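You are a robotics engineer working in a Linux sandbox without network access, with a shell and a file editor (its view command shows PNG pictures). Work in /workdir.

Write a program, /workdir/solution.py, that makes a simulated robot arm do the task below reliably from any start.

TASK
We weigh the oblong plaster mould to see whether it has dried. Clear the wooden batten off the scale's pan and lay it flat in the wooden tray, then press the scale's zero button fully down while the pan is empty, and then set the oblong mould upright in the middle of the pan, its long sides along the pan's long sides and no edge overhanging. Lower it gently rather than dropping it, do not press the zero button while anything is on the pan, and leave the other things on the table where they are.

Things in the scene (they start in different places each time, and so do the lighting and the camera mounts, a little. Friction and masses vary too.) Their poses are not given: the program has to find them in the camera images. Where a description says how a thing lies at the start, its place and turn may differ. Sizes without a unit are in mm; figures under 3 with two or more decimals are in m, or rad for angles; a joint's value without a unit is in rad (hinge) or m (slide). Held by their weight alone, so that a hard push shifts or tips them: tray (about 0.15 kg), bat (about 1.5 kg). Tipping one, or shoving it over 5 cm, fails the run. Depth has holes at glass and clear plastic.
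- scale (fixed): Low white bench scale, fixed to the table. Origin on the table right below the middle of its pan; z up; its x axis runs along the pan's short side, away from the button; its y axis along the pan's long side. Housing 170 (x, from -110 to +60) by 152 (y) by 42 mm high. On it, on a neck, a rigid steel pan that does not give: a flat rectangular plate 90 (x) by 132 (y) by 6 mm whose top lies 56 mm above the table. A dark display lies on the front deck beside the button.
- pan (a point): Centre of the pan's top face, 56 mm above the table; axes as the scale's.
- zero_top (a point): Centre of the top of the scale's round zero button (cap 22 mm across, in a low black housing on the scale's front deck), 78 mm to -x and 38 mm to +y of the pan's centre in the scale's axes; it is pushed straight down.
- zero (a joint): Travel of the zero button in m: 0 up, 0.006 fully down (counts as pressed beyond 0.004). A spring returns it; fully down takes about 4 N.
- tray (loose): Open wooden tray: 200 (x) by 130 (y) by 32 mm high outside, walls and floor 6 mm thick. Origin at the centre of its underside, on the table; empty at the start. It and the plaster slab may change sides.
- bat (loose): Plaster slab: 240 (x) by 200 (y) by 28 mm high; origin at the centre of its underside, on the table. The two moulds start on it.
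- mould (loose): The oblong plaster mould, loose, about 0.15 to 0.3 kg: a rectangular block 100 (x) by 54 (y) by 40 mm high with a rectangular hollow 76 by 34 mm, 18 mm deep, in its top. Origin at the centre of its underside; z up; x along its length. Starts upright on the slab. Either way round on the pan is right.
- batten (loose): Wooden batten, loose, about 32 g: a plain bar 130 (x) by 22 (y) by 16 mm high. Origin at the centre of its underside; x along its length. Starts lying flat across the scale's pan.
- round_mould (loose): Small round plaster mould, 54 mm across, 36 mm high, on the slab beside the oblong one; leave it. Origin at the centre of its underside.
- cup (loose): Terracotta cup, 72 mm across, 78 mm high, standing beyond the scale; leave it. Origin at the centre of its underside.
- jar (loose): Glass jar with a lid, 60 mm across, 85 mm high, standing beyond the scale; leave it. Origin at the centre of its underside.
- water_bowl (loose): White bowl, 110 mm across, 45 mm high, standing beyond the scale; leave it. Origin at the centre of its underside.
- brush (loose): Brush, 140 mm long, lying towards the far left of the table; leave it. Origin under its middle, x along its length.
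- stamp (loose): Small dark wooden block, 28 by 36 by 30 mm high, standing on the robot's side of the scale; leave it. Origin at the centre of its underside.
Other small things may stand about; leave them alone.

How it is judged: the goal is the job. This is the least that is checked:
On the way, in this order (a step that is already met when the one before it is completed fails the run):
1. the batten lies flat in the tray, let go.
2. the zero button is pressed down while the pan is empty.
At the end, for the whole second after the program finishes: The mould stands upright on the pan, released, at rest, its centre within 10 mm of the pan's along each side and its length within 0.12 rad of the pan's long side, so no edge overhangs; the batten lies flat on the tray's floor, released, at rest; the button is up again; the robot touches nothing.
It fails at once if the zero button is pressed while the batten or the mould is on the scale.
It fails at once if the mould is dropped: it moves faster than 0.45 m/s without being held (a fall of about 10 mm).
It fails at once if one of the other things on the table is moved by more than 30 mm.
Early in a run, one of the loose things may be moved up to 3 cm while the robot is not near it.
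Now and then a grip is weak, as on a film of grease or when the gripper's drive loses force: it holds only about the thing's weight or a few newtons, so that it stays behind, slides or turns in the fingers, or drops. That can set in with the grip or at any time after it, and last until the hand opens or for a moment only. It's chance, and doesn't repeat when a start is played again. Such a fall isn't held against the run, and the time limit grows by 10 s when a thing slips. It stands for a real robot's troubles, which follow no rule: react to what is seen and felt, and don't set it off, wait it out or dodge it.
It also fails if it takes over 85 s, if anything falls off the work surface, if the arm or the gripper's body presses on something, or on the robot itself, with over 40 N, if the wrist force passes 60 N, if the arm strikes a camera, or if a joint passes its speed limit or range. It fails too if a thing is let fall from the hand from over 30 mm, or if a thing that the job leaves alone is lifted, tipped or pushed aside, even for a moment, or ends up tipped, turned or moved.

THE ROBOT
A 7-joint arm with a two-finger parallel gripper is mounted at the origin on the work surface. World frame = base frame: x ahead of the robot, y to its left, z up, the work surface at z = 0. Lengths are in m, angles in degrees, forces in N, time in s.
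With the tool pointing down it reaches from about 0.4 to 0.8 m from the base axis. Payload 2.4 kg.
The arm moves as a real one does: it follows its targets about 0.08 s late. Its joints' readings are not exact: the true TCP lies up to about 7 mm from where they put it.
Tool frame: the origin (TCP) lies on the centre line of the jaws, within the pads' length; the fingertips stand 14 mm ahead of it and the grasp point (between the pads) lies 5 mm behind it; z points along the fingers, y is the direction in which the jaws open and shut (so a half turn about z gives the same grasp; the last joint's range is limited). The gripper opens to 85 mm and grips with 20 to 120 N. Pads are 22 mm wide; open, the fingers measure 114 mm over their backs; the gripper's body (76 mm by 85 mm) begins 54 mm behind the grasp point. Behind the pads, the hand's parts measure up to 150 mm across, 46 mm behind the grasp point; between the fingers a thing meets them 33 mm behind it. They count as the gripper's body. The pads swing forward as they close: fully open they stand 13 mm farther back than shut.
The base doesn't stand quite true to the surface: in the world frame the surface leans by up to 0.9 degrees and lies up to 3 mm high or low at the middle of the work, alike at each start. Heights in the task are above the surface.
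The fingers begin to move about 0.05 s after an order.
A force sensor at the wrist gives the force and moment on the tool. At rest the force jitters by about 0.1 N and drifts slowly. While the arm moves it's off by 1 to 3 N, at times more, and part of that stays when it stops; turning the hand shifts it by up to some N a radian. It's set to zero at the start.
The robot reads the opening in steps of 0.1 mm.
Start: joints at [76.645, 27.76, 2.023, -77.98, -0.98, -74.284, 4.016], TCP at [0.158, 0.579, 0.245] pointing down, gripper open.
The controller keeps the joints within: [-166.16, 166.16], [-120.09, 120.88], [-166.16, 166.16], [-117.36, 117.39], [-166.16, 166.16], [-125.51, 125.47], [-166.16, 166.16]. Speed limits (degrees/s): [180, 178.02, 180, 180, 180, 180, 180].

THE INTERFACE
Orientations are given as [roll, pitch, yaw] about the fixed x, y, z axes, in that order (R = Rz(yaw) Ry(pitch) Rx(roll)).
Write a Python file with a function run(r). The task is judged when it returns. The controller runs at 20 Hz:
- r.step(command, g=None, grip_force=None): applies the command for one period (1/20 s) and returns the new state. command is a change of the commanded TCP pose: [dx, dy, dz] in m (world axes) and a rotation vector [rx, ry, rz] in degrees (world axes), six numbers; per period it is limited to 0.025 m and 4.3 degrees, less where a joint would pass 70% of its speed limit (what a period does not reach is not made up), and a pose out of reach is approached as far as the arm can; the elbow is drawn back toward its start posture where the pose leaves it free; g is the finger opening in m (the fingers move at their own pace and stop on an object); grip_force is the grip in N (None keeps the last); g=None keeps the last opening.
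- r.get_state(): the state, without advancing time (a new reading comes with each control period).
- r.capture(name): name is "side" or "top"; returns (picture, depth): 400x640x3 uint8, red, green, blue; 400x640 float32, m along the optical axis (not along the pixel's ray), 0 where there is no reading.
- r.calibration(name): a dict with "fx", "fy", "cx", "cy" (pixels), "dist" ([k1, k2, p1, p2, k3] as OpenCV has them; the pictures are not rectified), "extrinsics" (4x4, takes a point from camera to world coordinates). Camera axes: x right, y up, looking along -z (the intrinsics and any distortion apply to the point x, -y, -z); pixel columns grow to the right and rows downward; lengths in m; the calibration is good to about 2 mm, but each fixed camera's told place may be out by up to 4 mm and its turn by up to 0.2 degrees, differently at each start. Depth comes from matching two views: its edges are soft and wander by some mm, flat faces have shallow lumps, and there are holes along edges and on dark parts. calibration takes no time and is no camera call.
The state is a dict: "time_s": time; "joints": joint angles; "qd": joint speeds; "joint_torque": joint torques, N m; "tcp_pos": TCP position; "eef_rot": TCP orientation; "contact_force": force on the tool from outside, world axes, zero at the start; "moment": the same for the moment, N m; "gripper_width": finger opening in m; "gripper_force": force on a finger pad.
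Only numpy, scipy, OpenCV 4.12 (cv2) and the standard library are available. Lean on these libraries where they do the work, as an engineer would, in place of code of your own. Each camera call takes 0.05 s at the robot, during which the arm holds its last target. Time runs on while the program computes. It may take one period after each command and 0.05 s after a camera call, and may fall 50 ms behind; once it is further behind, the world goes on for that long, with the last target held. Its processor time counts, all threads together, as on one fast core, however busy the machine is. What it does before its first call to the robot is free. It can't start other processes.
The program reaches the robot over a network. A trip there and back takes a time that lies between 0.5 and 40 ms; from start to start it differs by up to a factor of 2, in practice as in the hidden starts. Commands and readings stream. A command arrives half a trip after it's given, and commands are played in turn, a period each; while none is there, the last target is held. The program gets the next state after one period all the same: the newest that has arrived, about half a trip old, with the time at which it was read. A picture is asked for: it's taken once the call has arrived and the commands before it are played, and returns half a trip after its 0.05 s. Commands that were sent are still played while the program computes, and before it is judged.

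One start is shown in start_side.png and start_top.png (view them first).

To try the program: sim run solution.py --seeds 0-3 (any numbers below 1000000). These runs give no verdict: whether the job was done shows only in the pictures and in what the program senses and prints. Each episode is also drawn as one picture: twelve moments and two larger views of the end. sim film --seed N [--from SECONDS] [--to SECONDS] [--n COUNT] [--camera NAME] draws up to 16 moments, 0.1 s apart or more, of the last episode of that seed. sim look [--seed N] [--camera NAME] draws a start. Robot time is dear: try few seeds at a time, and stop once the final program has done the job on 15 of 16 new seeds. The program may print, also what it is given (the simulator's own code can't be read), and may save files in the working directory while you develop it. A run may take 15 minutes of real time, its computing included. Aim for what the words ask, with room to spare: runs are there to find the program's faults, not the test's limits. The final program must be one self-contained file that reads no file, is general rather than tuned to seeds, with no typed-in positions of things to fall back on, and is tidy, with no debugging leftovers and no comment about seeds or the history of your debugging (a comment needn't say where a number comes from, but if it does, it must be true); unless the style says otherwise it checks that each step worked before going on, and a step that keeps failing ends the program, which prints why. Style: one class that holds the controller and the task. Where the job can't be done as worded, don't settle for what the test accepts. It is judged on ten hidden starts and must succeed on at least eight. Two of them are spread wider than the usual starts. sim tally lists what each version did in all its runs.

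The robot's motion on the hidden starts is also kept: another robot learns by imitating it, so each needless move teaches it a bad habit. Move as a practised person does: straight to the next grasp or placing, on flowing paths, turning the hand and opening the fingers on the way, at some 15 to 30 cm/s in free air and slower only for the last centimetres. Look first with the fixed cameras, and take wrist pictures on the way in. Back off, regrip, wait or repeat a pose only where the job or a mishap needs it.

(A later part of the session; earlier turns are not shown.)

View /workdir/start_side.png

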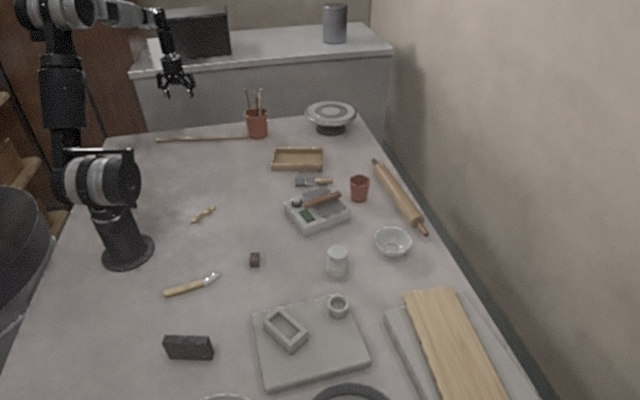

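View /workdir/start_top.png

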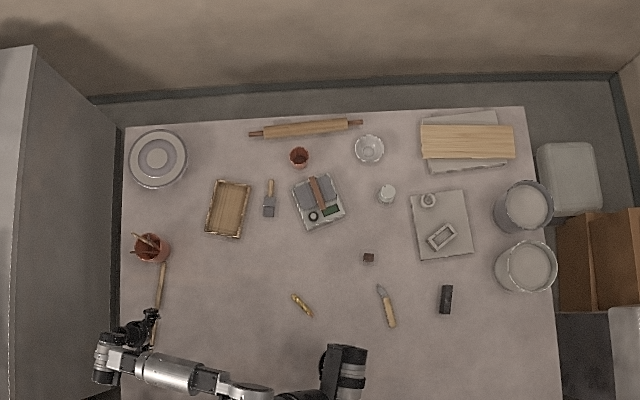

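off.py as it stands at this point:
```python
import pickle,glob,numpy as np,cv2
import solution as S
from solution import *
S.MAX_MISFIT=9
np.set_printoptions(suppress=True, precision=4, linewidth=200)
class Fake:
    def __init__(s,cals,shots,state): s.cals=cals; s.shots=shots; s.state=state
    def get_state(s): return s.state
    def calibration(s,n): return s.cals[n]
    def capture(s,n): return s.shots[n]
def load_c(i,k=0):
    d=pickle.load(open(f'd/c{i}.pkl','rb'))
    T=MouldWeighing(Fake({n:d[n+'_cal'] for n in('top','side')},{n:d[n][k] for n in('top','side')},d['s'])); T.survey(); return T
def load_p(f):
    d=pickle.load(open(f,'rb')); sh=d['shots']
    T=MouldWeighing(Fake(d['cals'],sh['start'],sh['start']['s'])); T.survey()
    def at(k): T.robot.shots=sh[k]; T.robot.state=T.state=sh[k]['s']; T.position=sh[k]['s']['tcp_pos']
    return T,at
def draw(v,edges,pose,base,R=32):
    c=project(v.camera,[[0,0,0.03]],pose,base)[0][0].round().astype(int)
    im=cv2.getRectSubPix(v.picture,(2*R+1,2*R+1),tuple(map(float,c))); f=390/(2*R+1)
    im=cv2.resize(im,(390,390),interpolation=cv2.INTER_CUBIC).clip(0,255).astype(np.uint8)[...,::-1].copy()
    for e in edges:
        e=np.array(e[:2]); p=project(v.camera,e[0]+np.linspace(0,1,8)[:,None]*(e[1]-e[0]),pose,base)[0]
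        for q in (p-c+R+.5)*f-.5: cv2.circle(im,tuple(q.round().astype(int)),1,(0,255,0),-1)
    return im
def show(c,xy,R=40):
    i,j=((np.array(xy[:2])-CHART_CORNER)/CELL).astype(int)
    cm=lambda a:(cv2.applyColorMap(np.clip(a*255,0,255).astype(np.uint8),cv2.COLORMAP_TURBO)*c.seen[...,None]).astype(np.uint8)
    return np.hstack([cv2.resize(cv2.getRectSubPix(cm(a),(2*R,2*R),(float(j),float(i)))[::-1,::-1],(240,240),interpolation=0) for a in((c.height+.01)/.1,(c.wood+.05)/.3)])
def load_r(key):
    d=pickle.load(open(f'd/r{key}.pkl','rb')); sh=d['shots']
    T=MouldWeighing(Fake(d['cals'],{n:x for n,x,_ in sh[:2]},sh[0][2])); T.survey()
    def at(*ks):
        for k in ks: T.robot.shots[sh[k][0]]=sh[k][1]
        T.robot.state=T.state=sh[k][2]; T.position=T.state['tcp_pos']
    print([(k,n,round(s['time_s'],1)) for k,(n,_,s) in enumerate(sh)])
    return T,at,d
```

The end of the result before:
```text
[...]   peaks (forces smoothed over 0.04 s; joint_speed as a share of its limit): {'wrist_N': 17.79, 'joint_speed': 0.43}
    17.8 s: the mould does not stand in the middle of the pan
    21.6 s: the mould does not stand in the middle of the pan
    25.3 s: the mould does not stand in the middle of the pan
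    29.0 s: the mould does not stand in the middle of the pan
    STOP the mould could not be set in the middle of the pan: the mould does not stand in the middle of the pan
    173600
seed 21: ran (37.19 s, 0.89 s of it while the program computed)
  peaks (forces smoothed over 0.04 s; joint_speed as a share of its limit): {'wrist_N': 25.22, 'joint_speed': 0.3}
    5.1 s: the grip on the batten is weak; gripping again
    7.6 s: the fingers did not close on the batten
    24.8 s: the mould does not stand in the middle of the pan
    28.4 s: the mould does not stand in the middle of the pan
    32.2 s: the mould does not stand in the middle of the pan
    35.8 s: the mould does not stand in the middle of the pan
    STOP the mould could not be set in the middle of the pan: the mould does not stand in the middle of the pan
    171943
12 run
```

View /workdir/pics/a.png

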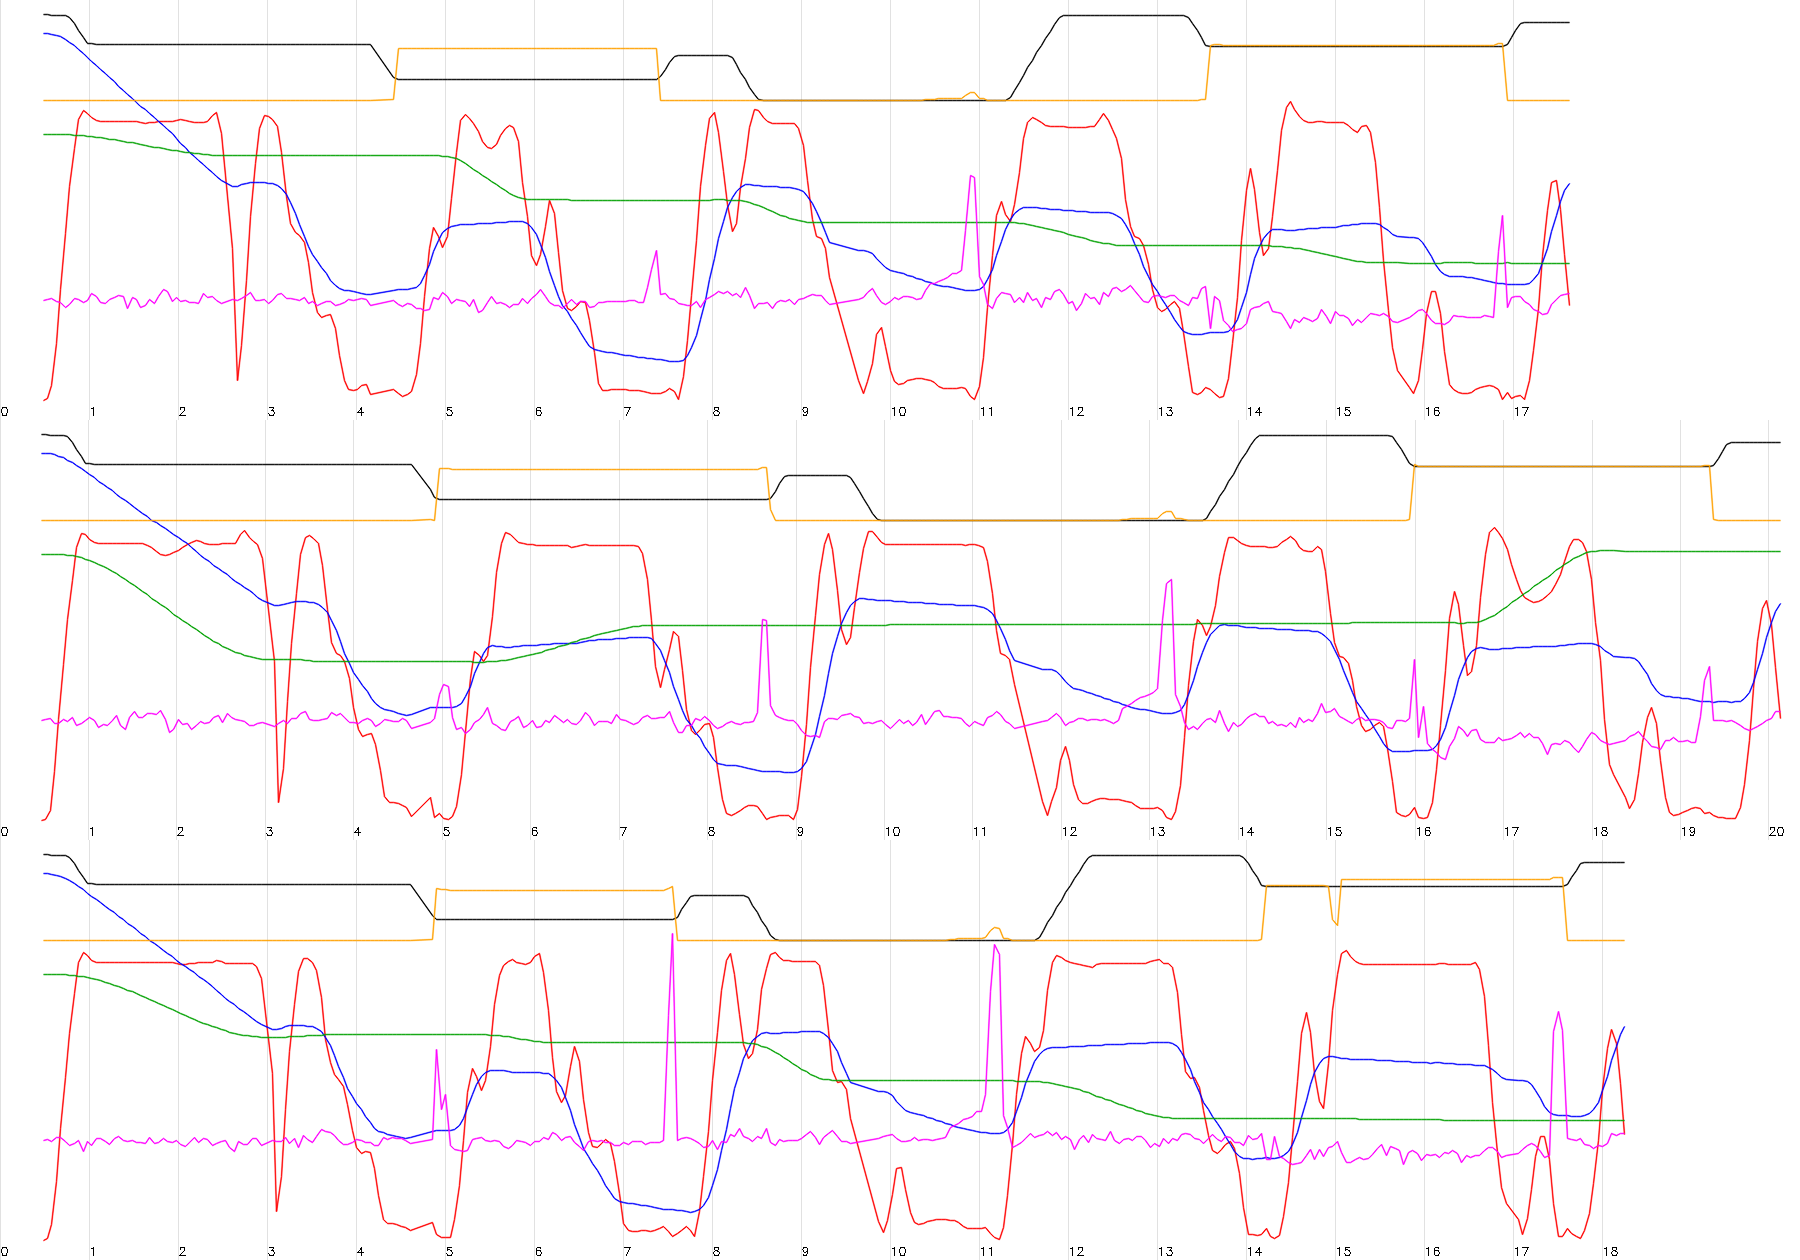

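```bash
cd /workdir; tail -n 14 d/r173636.txt d/r172820.txt d/r173570.txt; cat > t10.py <<'E'
from off import *
rows=[]
for key in (173636,172820,173570,173206):
    T,at,d=load_r(key); tg=T.scale+[0,0,np.pi/2]
    at(7); a=draw(T.capture('side'),MOULD_EDGES,tg,PAN_TOP+.03,32)
    at(8,9); V,c=T.look()
    rows.append(np.hstack([a]+[draw(v,MOULD_EDGES,fit_edges(v,MOULD_EDGES,tg,PAN_TOP,.01)[0],PAN_TOP,32) for v in V]+[cv2.resize(show(c,tg,25)[:,:240],(390,390))]))
cv2.imwrite('pics/a.png',np.vstack(rows))
E
python3 t10.py >/dev/null
```

View /workdir/pics/a.png

```text
==> d/r173636.txt <==
20.6   edges side [0.71  0.131 1.336] sight 0.45 b0.0891
22.6 mould [0.7   0.116 7.684] mis 0.42
22.6   edges top [0.696 0.108 7.718] sight 0.30 b0.0560
22.6   edges side [0.7   0.11  7.667] sight 1.00 b0.0560
24.4   held [0.701 0.122 1.401] 0.0885 -> (array([0.701, 0.121, 1.401]), np.float64(0.09055877142401664), np.float64(-0.06680978064969045))
24.4   edges side [0.71  0.131 1.361] sight 0.60 b0.0896
26.3 mould [0.7   0.116 7.684] mis 0.44
26.3   edges top [0.694 0.108 7.745] sight 0.30 b0.0560
26.3   edges side [0.699 0.109 7.706] sight 1.00 b0.0560
28.1   held [0.701 0.121 1.401] 0.0887 -> (array([0.702, 0.124, 1.401]), np.float64(0.08987905081798943), np.float64(-0.0643673256892725))
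28.1   edges side [0.711 0.13  1.351] sight 0.45 b0.0893
30.1 mould [0.7   0.116 7.737] mis 0.47
30.1   edges top [0.694 0.109 7.748] sight 0.30 b0.0560
30.1   edges side [0.699 0.112 7.738] sight 1.00 b0.0560

==> d/r172820.txt <==
21.5   edges side [ 0.673  0.062 -1.251] sight 0.35 b0.0885
23.6 mould [0.668 0.044 1.773] mis 0.55
23.6   edges top [0.673 0.034 1.803] sight 0.05 b0.0560
23.6   edges side [0.667 0.034 1.834] sight 0.95 b0.0560
25.4   held [ 0.67   0.05  -1.316] 0.0882 -> (array([ 0.67 ,  0.053, -1.316]), np.float64(0.08727125041676409), np.float64(0.05769709526844758))
25.4   edges side [ 0.68   0.066 -1.381] sight 0.40 b0.0878
27.5 mould [0.664 0.04  1.773] mis 0.69
27.5   edges top [0.658 0.032 1.869] sight 0.10 b0.0560
27.5   edges side [0.66  0.033 1.816] sight 0.90 b0.0560
29.4   held [ 0.671  0.05  -1.316] 0.0877 -> (array([ 0.67 ,  0.051, -1.316]), np.float64(0.08779905266556272), np.float64(0.08380085179585335))
29.4   edges side [ 0.676  0.064 -1.282] sight 0.35 b0.0877
31.5 mould [0.664 0.044 1.825] mis 0.70
31.5   edges top [0.67  0.034 1.88 ] sight 0.05 b0.0560
31.5   edges side [0.664 0.033 1.813] sight 0.95 b0.0560

==> d/r173570.txt <==
9.8   edges side [0.439 0.389 2.593] sight 1.00 b0.0280
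9.8 tray [ 0.496 -0.228  0.157] mis 0.27
9.8 batten [ 0.5   -0.228  0.209] mis 0.15
9.8 outline0.13 [0.556 0.024 0.   ] mis 1.63
16.5   held [ 0.592 -0.013 -1.885] 0.0864 -> (array([ 0.592, -0.013, -1.885]), np.float64(0.08719720035588031), np.float64(0.06942902557285924))
16.5   edges side [ 0.596 -0.006 -1.92 ] sight 0.40 b0.0868
18.4 mould [ 0.592 -0.012  7.54 ] mis 0.29
18.4   edges top [ 0.589 -0.022  7.519] sight 0.15 b0.0560
18.4   edges side [ 0.589 -0.022  7.494] sight 1.00 b0.0560
20.2   held [ 0.593 -0.012 -1.885] 0.0888 -> (array([ 0.594, -0.011, -1.885]), np.float64(0.08980187645262769), np.float64(0.0990337653247544))
20.2   edges side [ 0.593 -0.016 -1.89 ] sight 0.40 b0.0893
22.2 mould [ 0.592 -0.004  7.592] mis 0.31
22.2   edges top [ 0.59  -0.008  7.648] sight 0.05 b0.0560
22.2   edges side [ 0.593 -0.01   7.534] sight 1.00 b0.0560
```

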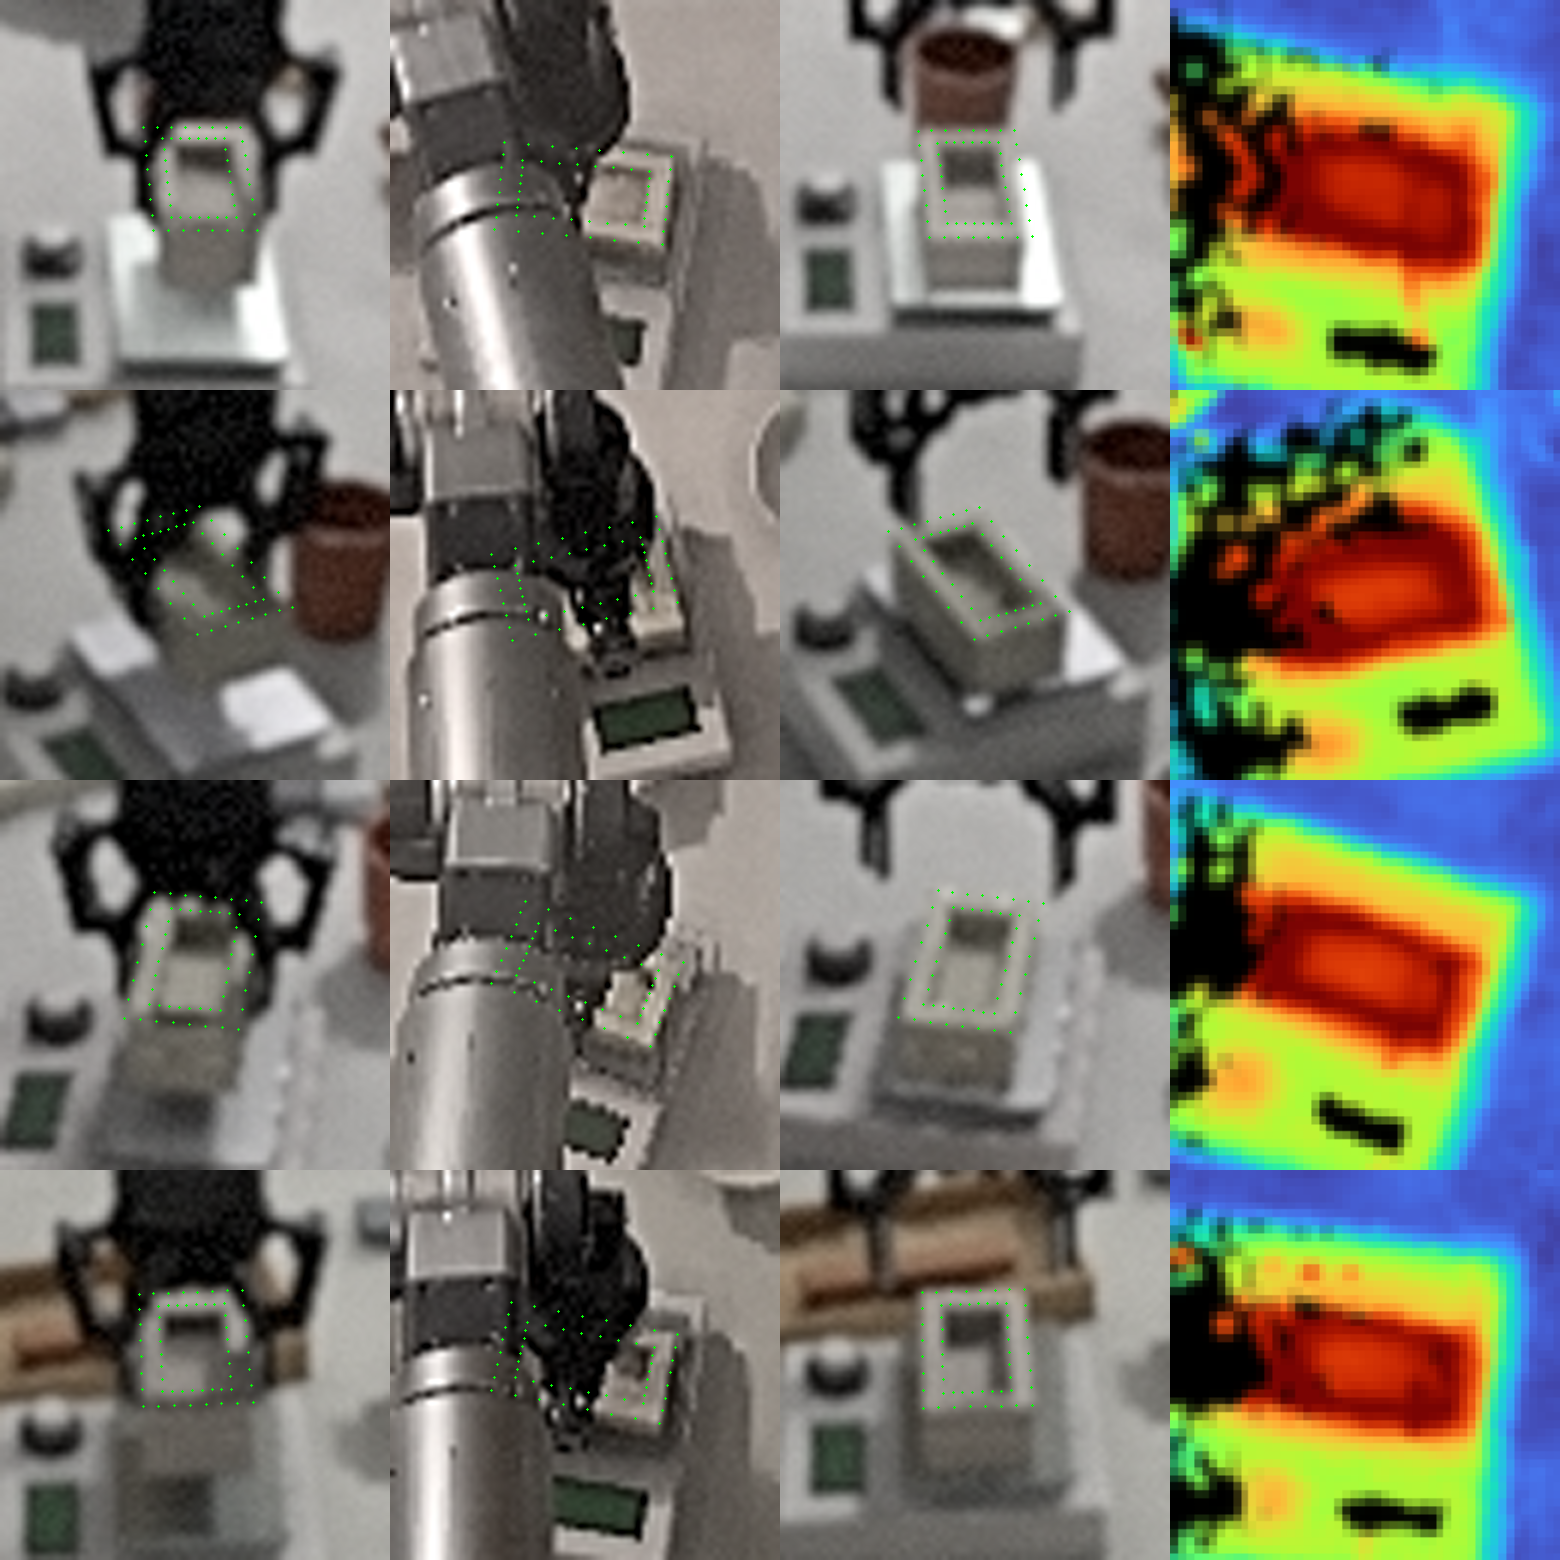

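```bash
cd /workdir; sed -i "s/^    print(\[(k,n/    if 0: print([(k,n/" off.py; cat > mk.py <<'E'
from off import *
import copy
out=[]
for f in sorted(glob.glob('d/r*.pkl')):
    key=f[3:-4]; T,at,d=load_r(key); sh=d['shots']; tg=T.scale+[0,0,np.pi/2]; first=True
    for k,(n,_,s) in enumerate(sh):
        if n=='side' and sh[k-1][0]=='side' and .05<s['gripper_width']<.056 and k+2<len(sh):
            at(k); v=T.capture('side'); v.camera=copy.copy(v.camera); tcp=s['tcp_pos']; yaw=np.radians(s['eef_rot'][2])
            rel=[l[3] for l in d['log'] if l[3]['time_s']>s['time_s'] and l[3]['gripper_width']>.056][0]['tcp_pos']
            at(k+1,k+2); V,c=T.look(); fd=search(c,MOULD,False,tg,.03,PAN_TOP)
            p=fit_edges(V[1],MOULD_EDGES,fd.pose,PAN_TOP,.01)[0]
            truth=np.array([*(p[:2]+tcp[:2]-rel[:2]),yaw]); base=PAN_TOP+tcp[2]-rel[2]
            if first or k<12: out.append((key,first,v,np.array([*tcp[:2],yaw]),truth,base,fd.pose-p))
            first=False
pickle.dump(out,open('d/held.pk','wb')); print(len(out))
E
python3 mk.py; cat > t11.py <<'E'
from off import *
import copy
D=pickle.load(open('d/held.pk','rb')); R=[]
for key,first,v,hand,truth,base,dd in D:
    e=lambda p:to_local(p[:2],truth)*1e3*np.sign(np.sin(truth[2]))
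    p,b,t=fit_held_mould(v,hand,base)
    w=copy.copy(v); w.robot=v.robot&False
    r=[e(hand),e(p),[(b-base)*1e3,t*100],e(fit_edges(w,MOULD_EDGES,p,base,.008,0)[0]),e(fit_edges(w,MOULD_EDGES[:4],p,base,.008,0)[0]),dd[:2]*1e3]
    R.append(np.ravel(r)); print(key,int(first),*[np.round(x,1) for x in r])
print(np.mean(R,0).round(1),np.std(R,0).round(1),np.abs(R).max(0).round(1),sep='\n')
E
python3 t11.py
```

```text
26
171467 1 [ 3.2 -0.3] [ 3.3 -0.3] [ 1.5 -3.8] [ 2.1 -0.3] [ 3.3 -1. ] [2.6 8.8]
171943 1 [-0.8  3.5] [-0.5  3.5] [ 0.3 -4.7] [-6.1 -0.3] [-5.4 -1. ] [-1.1 -3.3]
172162 1 [ 1.2 -3.1] [-0.  -3.1] [-2.   1.9] [-0.9 -0.9] [ 5.7 -1. ] [6.2 7.4]
172162 0 [ 1.1 -3. ] [ 1.7 -3. ] [-2.9  0.9] [ 3.1 -0.7] [ 7.4 -1.5] [6.2 6.4]
172407 1 [ 8.  -0.1] [ 2.  -0.1] [1.7 6.4] [3.3 1.3] [5.1 1.4] [-1.9  4.6]
172726 1 [ 1.2 -1.5] [ 2.4 -1.5] [ 3.6 -1.6] [6.2 1.3] [5.3 1.8] [1.6 4.3]
172820 1 [ 0.7 -1.2] [ 0.7 -1.2] [0.5 6.8] [  9.2 -10.2] [  9.  -10.9] [2.6 8.9]
172820 0 [ 0.7 -1.2] [ 2.9 -1.2] [1.  7.5] [ 11.  -11.8] [ 10.8 -12.6] [ 1.  10.3]
173206 1 [4.6 0.2] [3.2 0.2] [-0.  10.3] [-2.5  0.2] [13.1  1. ] [3.1 7.4]
173206 0 [0.4 0.3] [1.6 0.3] [0.5 7.6] [-5.8  0.3] [10.4  1.1] [2.4 4.7]
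173231 1 [2.6 3.6] [1.8 3.6] [ 0.3 -6.2] [-3.4  0.7] [13.   2.1] [0.9 8.2]
173231 0 [0.3 3.9] [4.1 3.9] [ 1.  -3.5] [0.1 0.9] [4.1 0.9] [ 0.5 11.8]
173252 1 [ 3.8 -0.3] [ 1.7 -0.3] [-0.6  4.4] [ 0.  -0.2] [-1.9 -0.3] [1.4 5. ]
173412 1 [ 2.4 -1.1] [ 1.8 -1.1] [-0.4 -4.7] [ 0.6 -1.1] [-0.4 -1.7] [3.9 7.1]
173430 1 [ 4.  -1.5] [ 0.8 -1.5] [0.9 5.7] [-0.2 -0.1] [-1.2 -0.1] [0.1 4. ]
173570 1 [1.9 1.2] [1.8 1.2] [1.9 7. ] [11.5  1.3] [11.6  1.9] [2.8 9.9]
173570 0 [0.8 1. ] [2.6 1. ] [ 1.5 10. ] [-3.  1.] [-0.9  0.3] [-1.4  6.2]
173600 1 [-0.7  7.8] [3.  7.8] [-0.9  3.1] [-0.8  9.8] [-1.7  9.7] [-7.4  6.1]
173600 0 [-0.6  8. ] [3.3 8. ] [-0.7  4.8] [0.4 8.7] [-0.5  7.4] [-6.9  2.5]
173622 1 [ 5.6 -0.3] [ 2.2 -0.3] [1.1 4.7] [ 2.2 -0.3] [ 2.1 -1. ] [4.9 5.6]
173636 1 [1.5 5.4] [4.4 5.4] [ 2.4 -4.9] [10.6 -0.2] [ 9.8 -0.4] [1.6 7.9]
173636 0 [-0.3  7.8] [0.7 7.8] [ 1.2 -4.6] [0.7 1.4] [8.5 1.5] [-0.1  6.1]
173737 1 [9.8 7.2] [5.9 7.2] [-1.4 -4.3] [3.2 0.3] [ 4.7 -0.3] [0.9 2.3]
174041 1 [ 5.9 -2. ] [ 3.8 -2. ] [1.3 8.1] [3.8 1. ] [6.4 1.1] [0.4 5.1]
174149 1 [  3.1 -10. ] [  1.1 -10. ] [ 0.2 -0.2] [-2.2 -8.7] [-0.9 -7.9] [9.  2.3]
174149 0 [-10.3   0.5] [-10.2   0.5] [ 0.5 -0.2] [0.8 0.6] [0.2 2.6] [0.4 7. ]
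[ 1.9  1.   1.8  1.   0.5  1.9  1.7 -0.2  4.5 -0.3  1.3  6. ]
[3.6 4.  2.8 4.  1.4 5.2 4.7 4.4 5.2 4.5 3.4 3. ]
[10.3 10.  10.2 10.   3.6 10.3 11.5 11.8 13.1 12.6  9.  11.8]
```

```bash
cd /workdir; cat > t12.py <<'E'
from off import *
D=pickle.load(open('d/held.pk','rb')); ims=[]
for key,first,v,hand,truth,base,dd in D:
    if first or key=='174149':
        im=draw(v,MOULD_EDGES[:4],truth,base,44); cv2.putText(im,key,(5,380),0,.6,(0,0,255)); ims.append(im)
ims=(ims+ims)[:20]
cv2.imwrite('pics/a.png',np.vstack([np.hstack(ims[k:k+5]) for k in range(0,20,5)]))
E
python3 t12.py
```

View /workdir/pics/a.png

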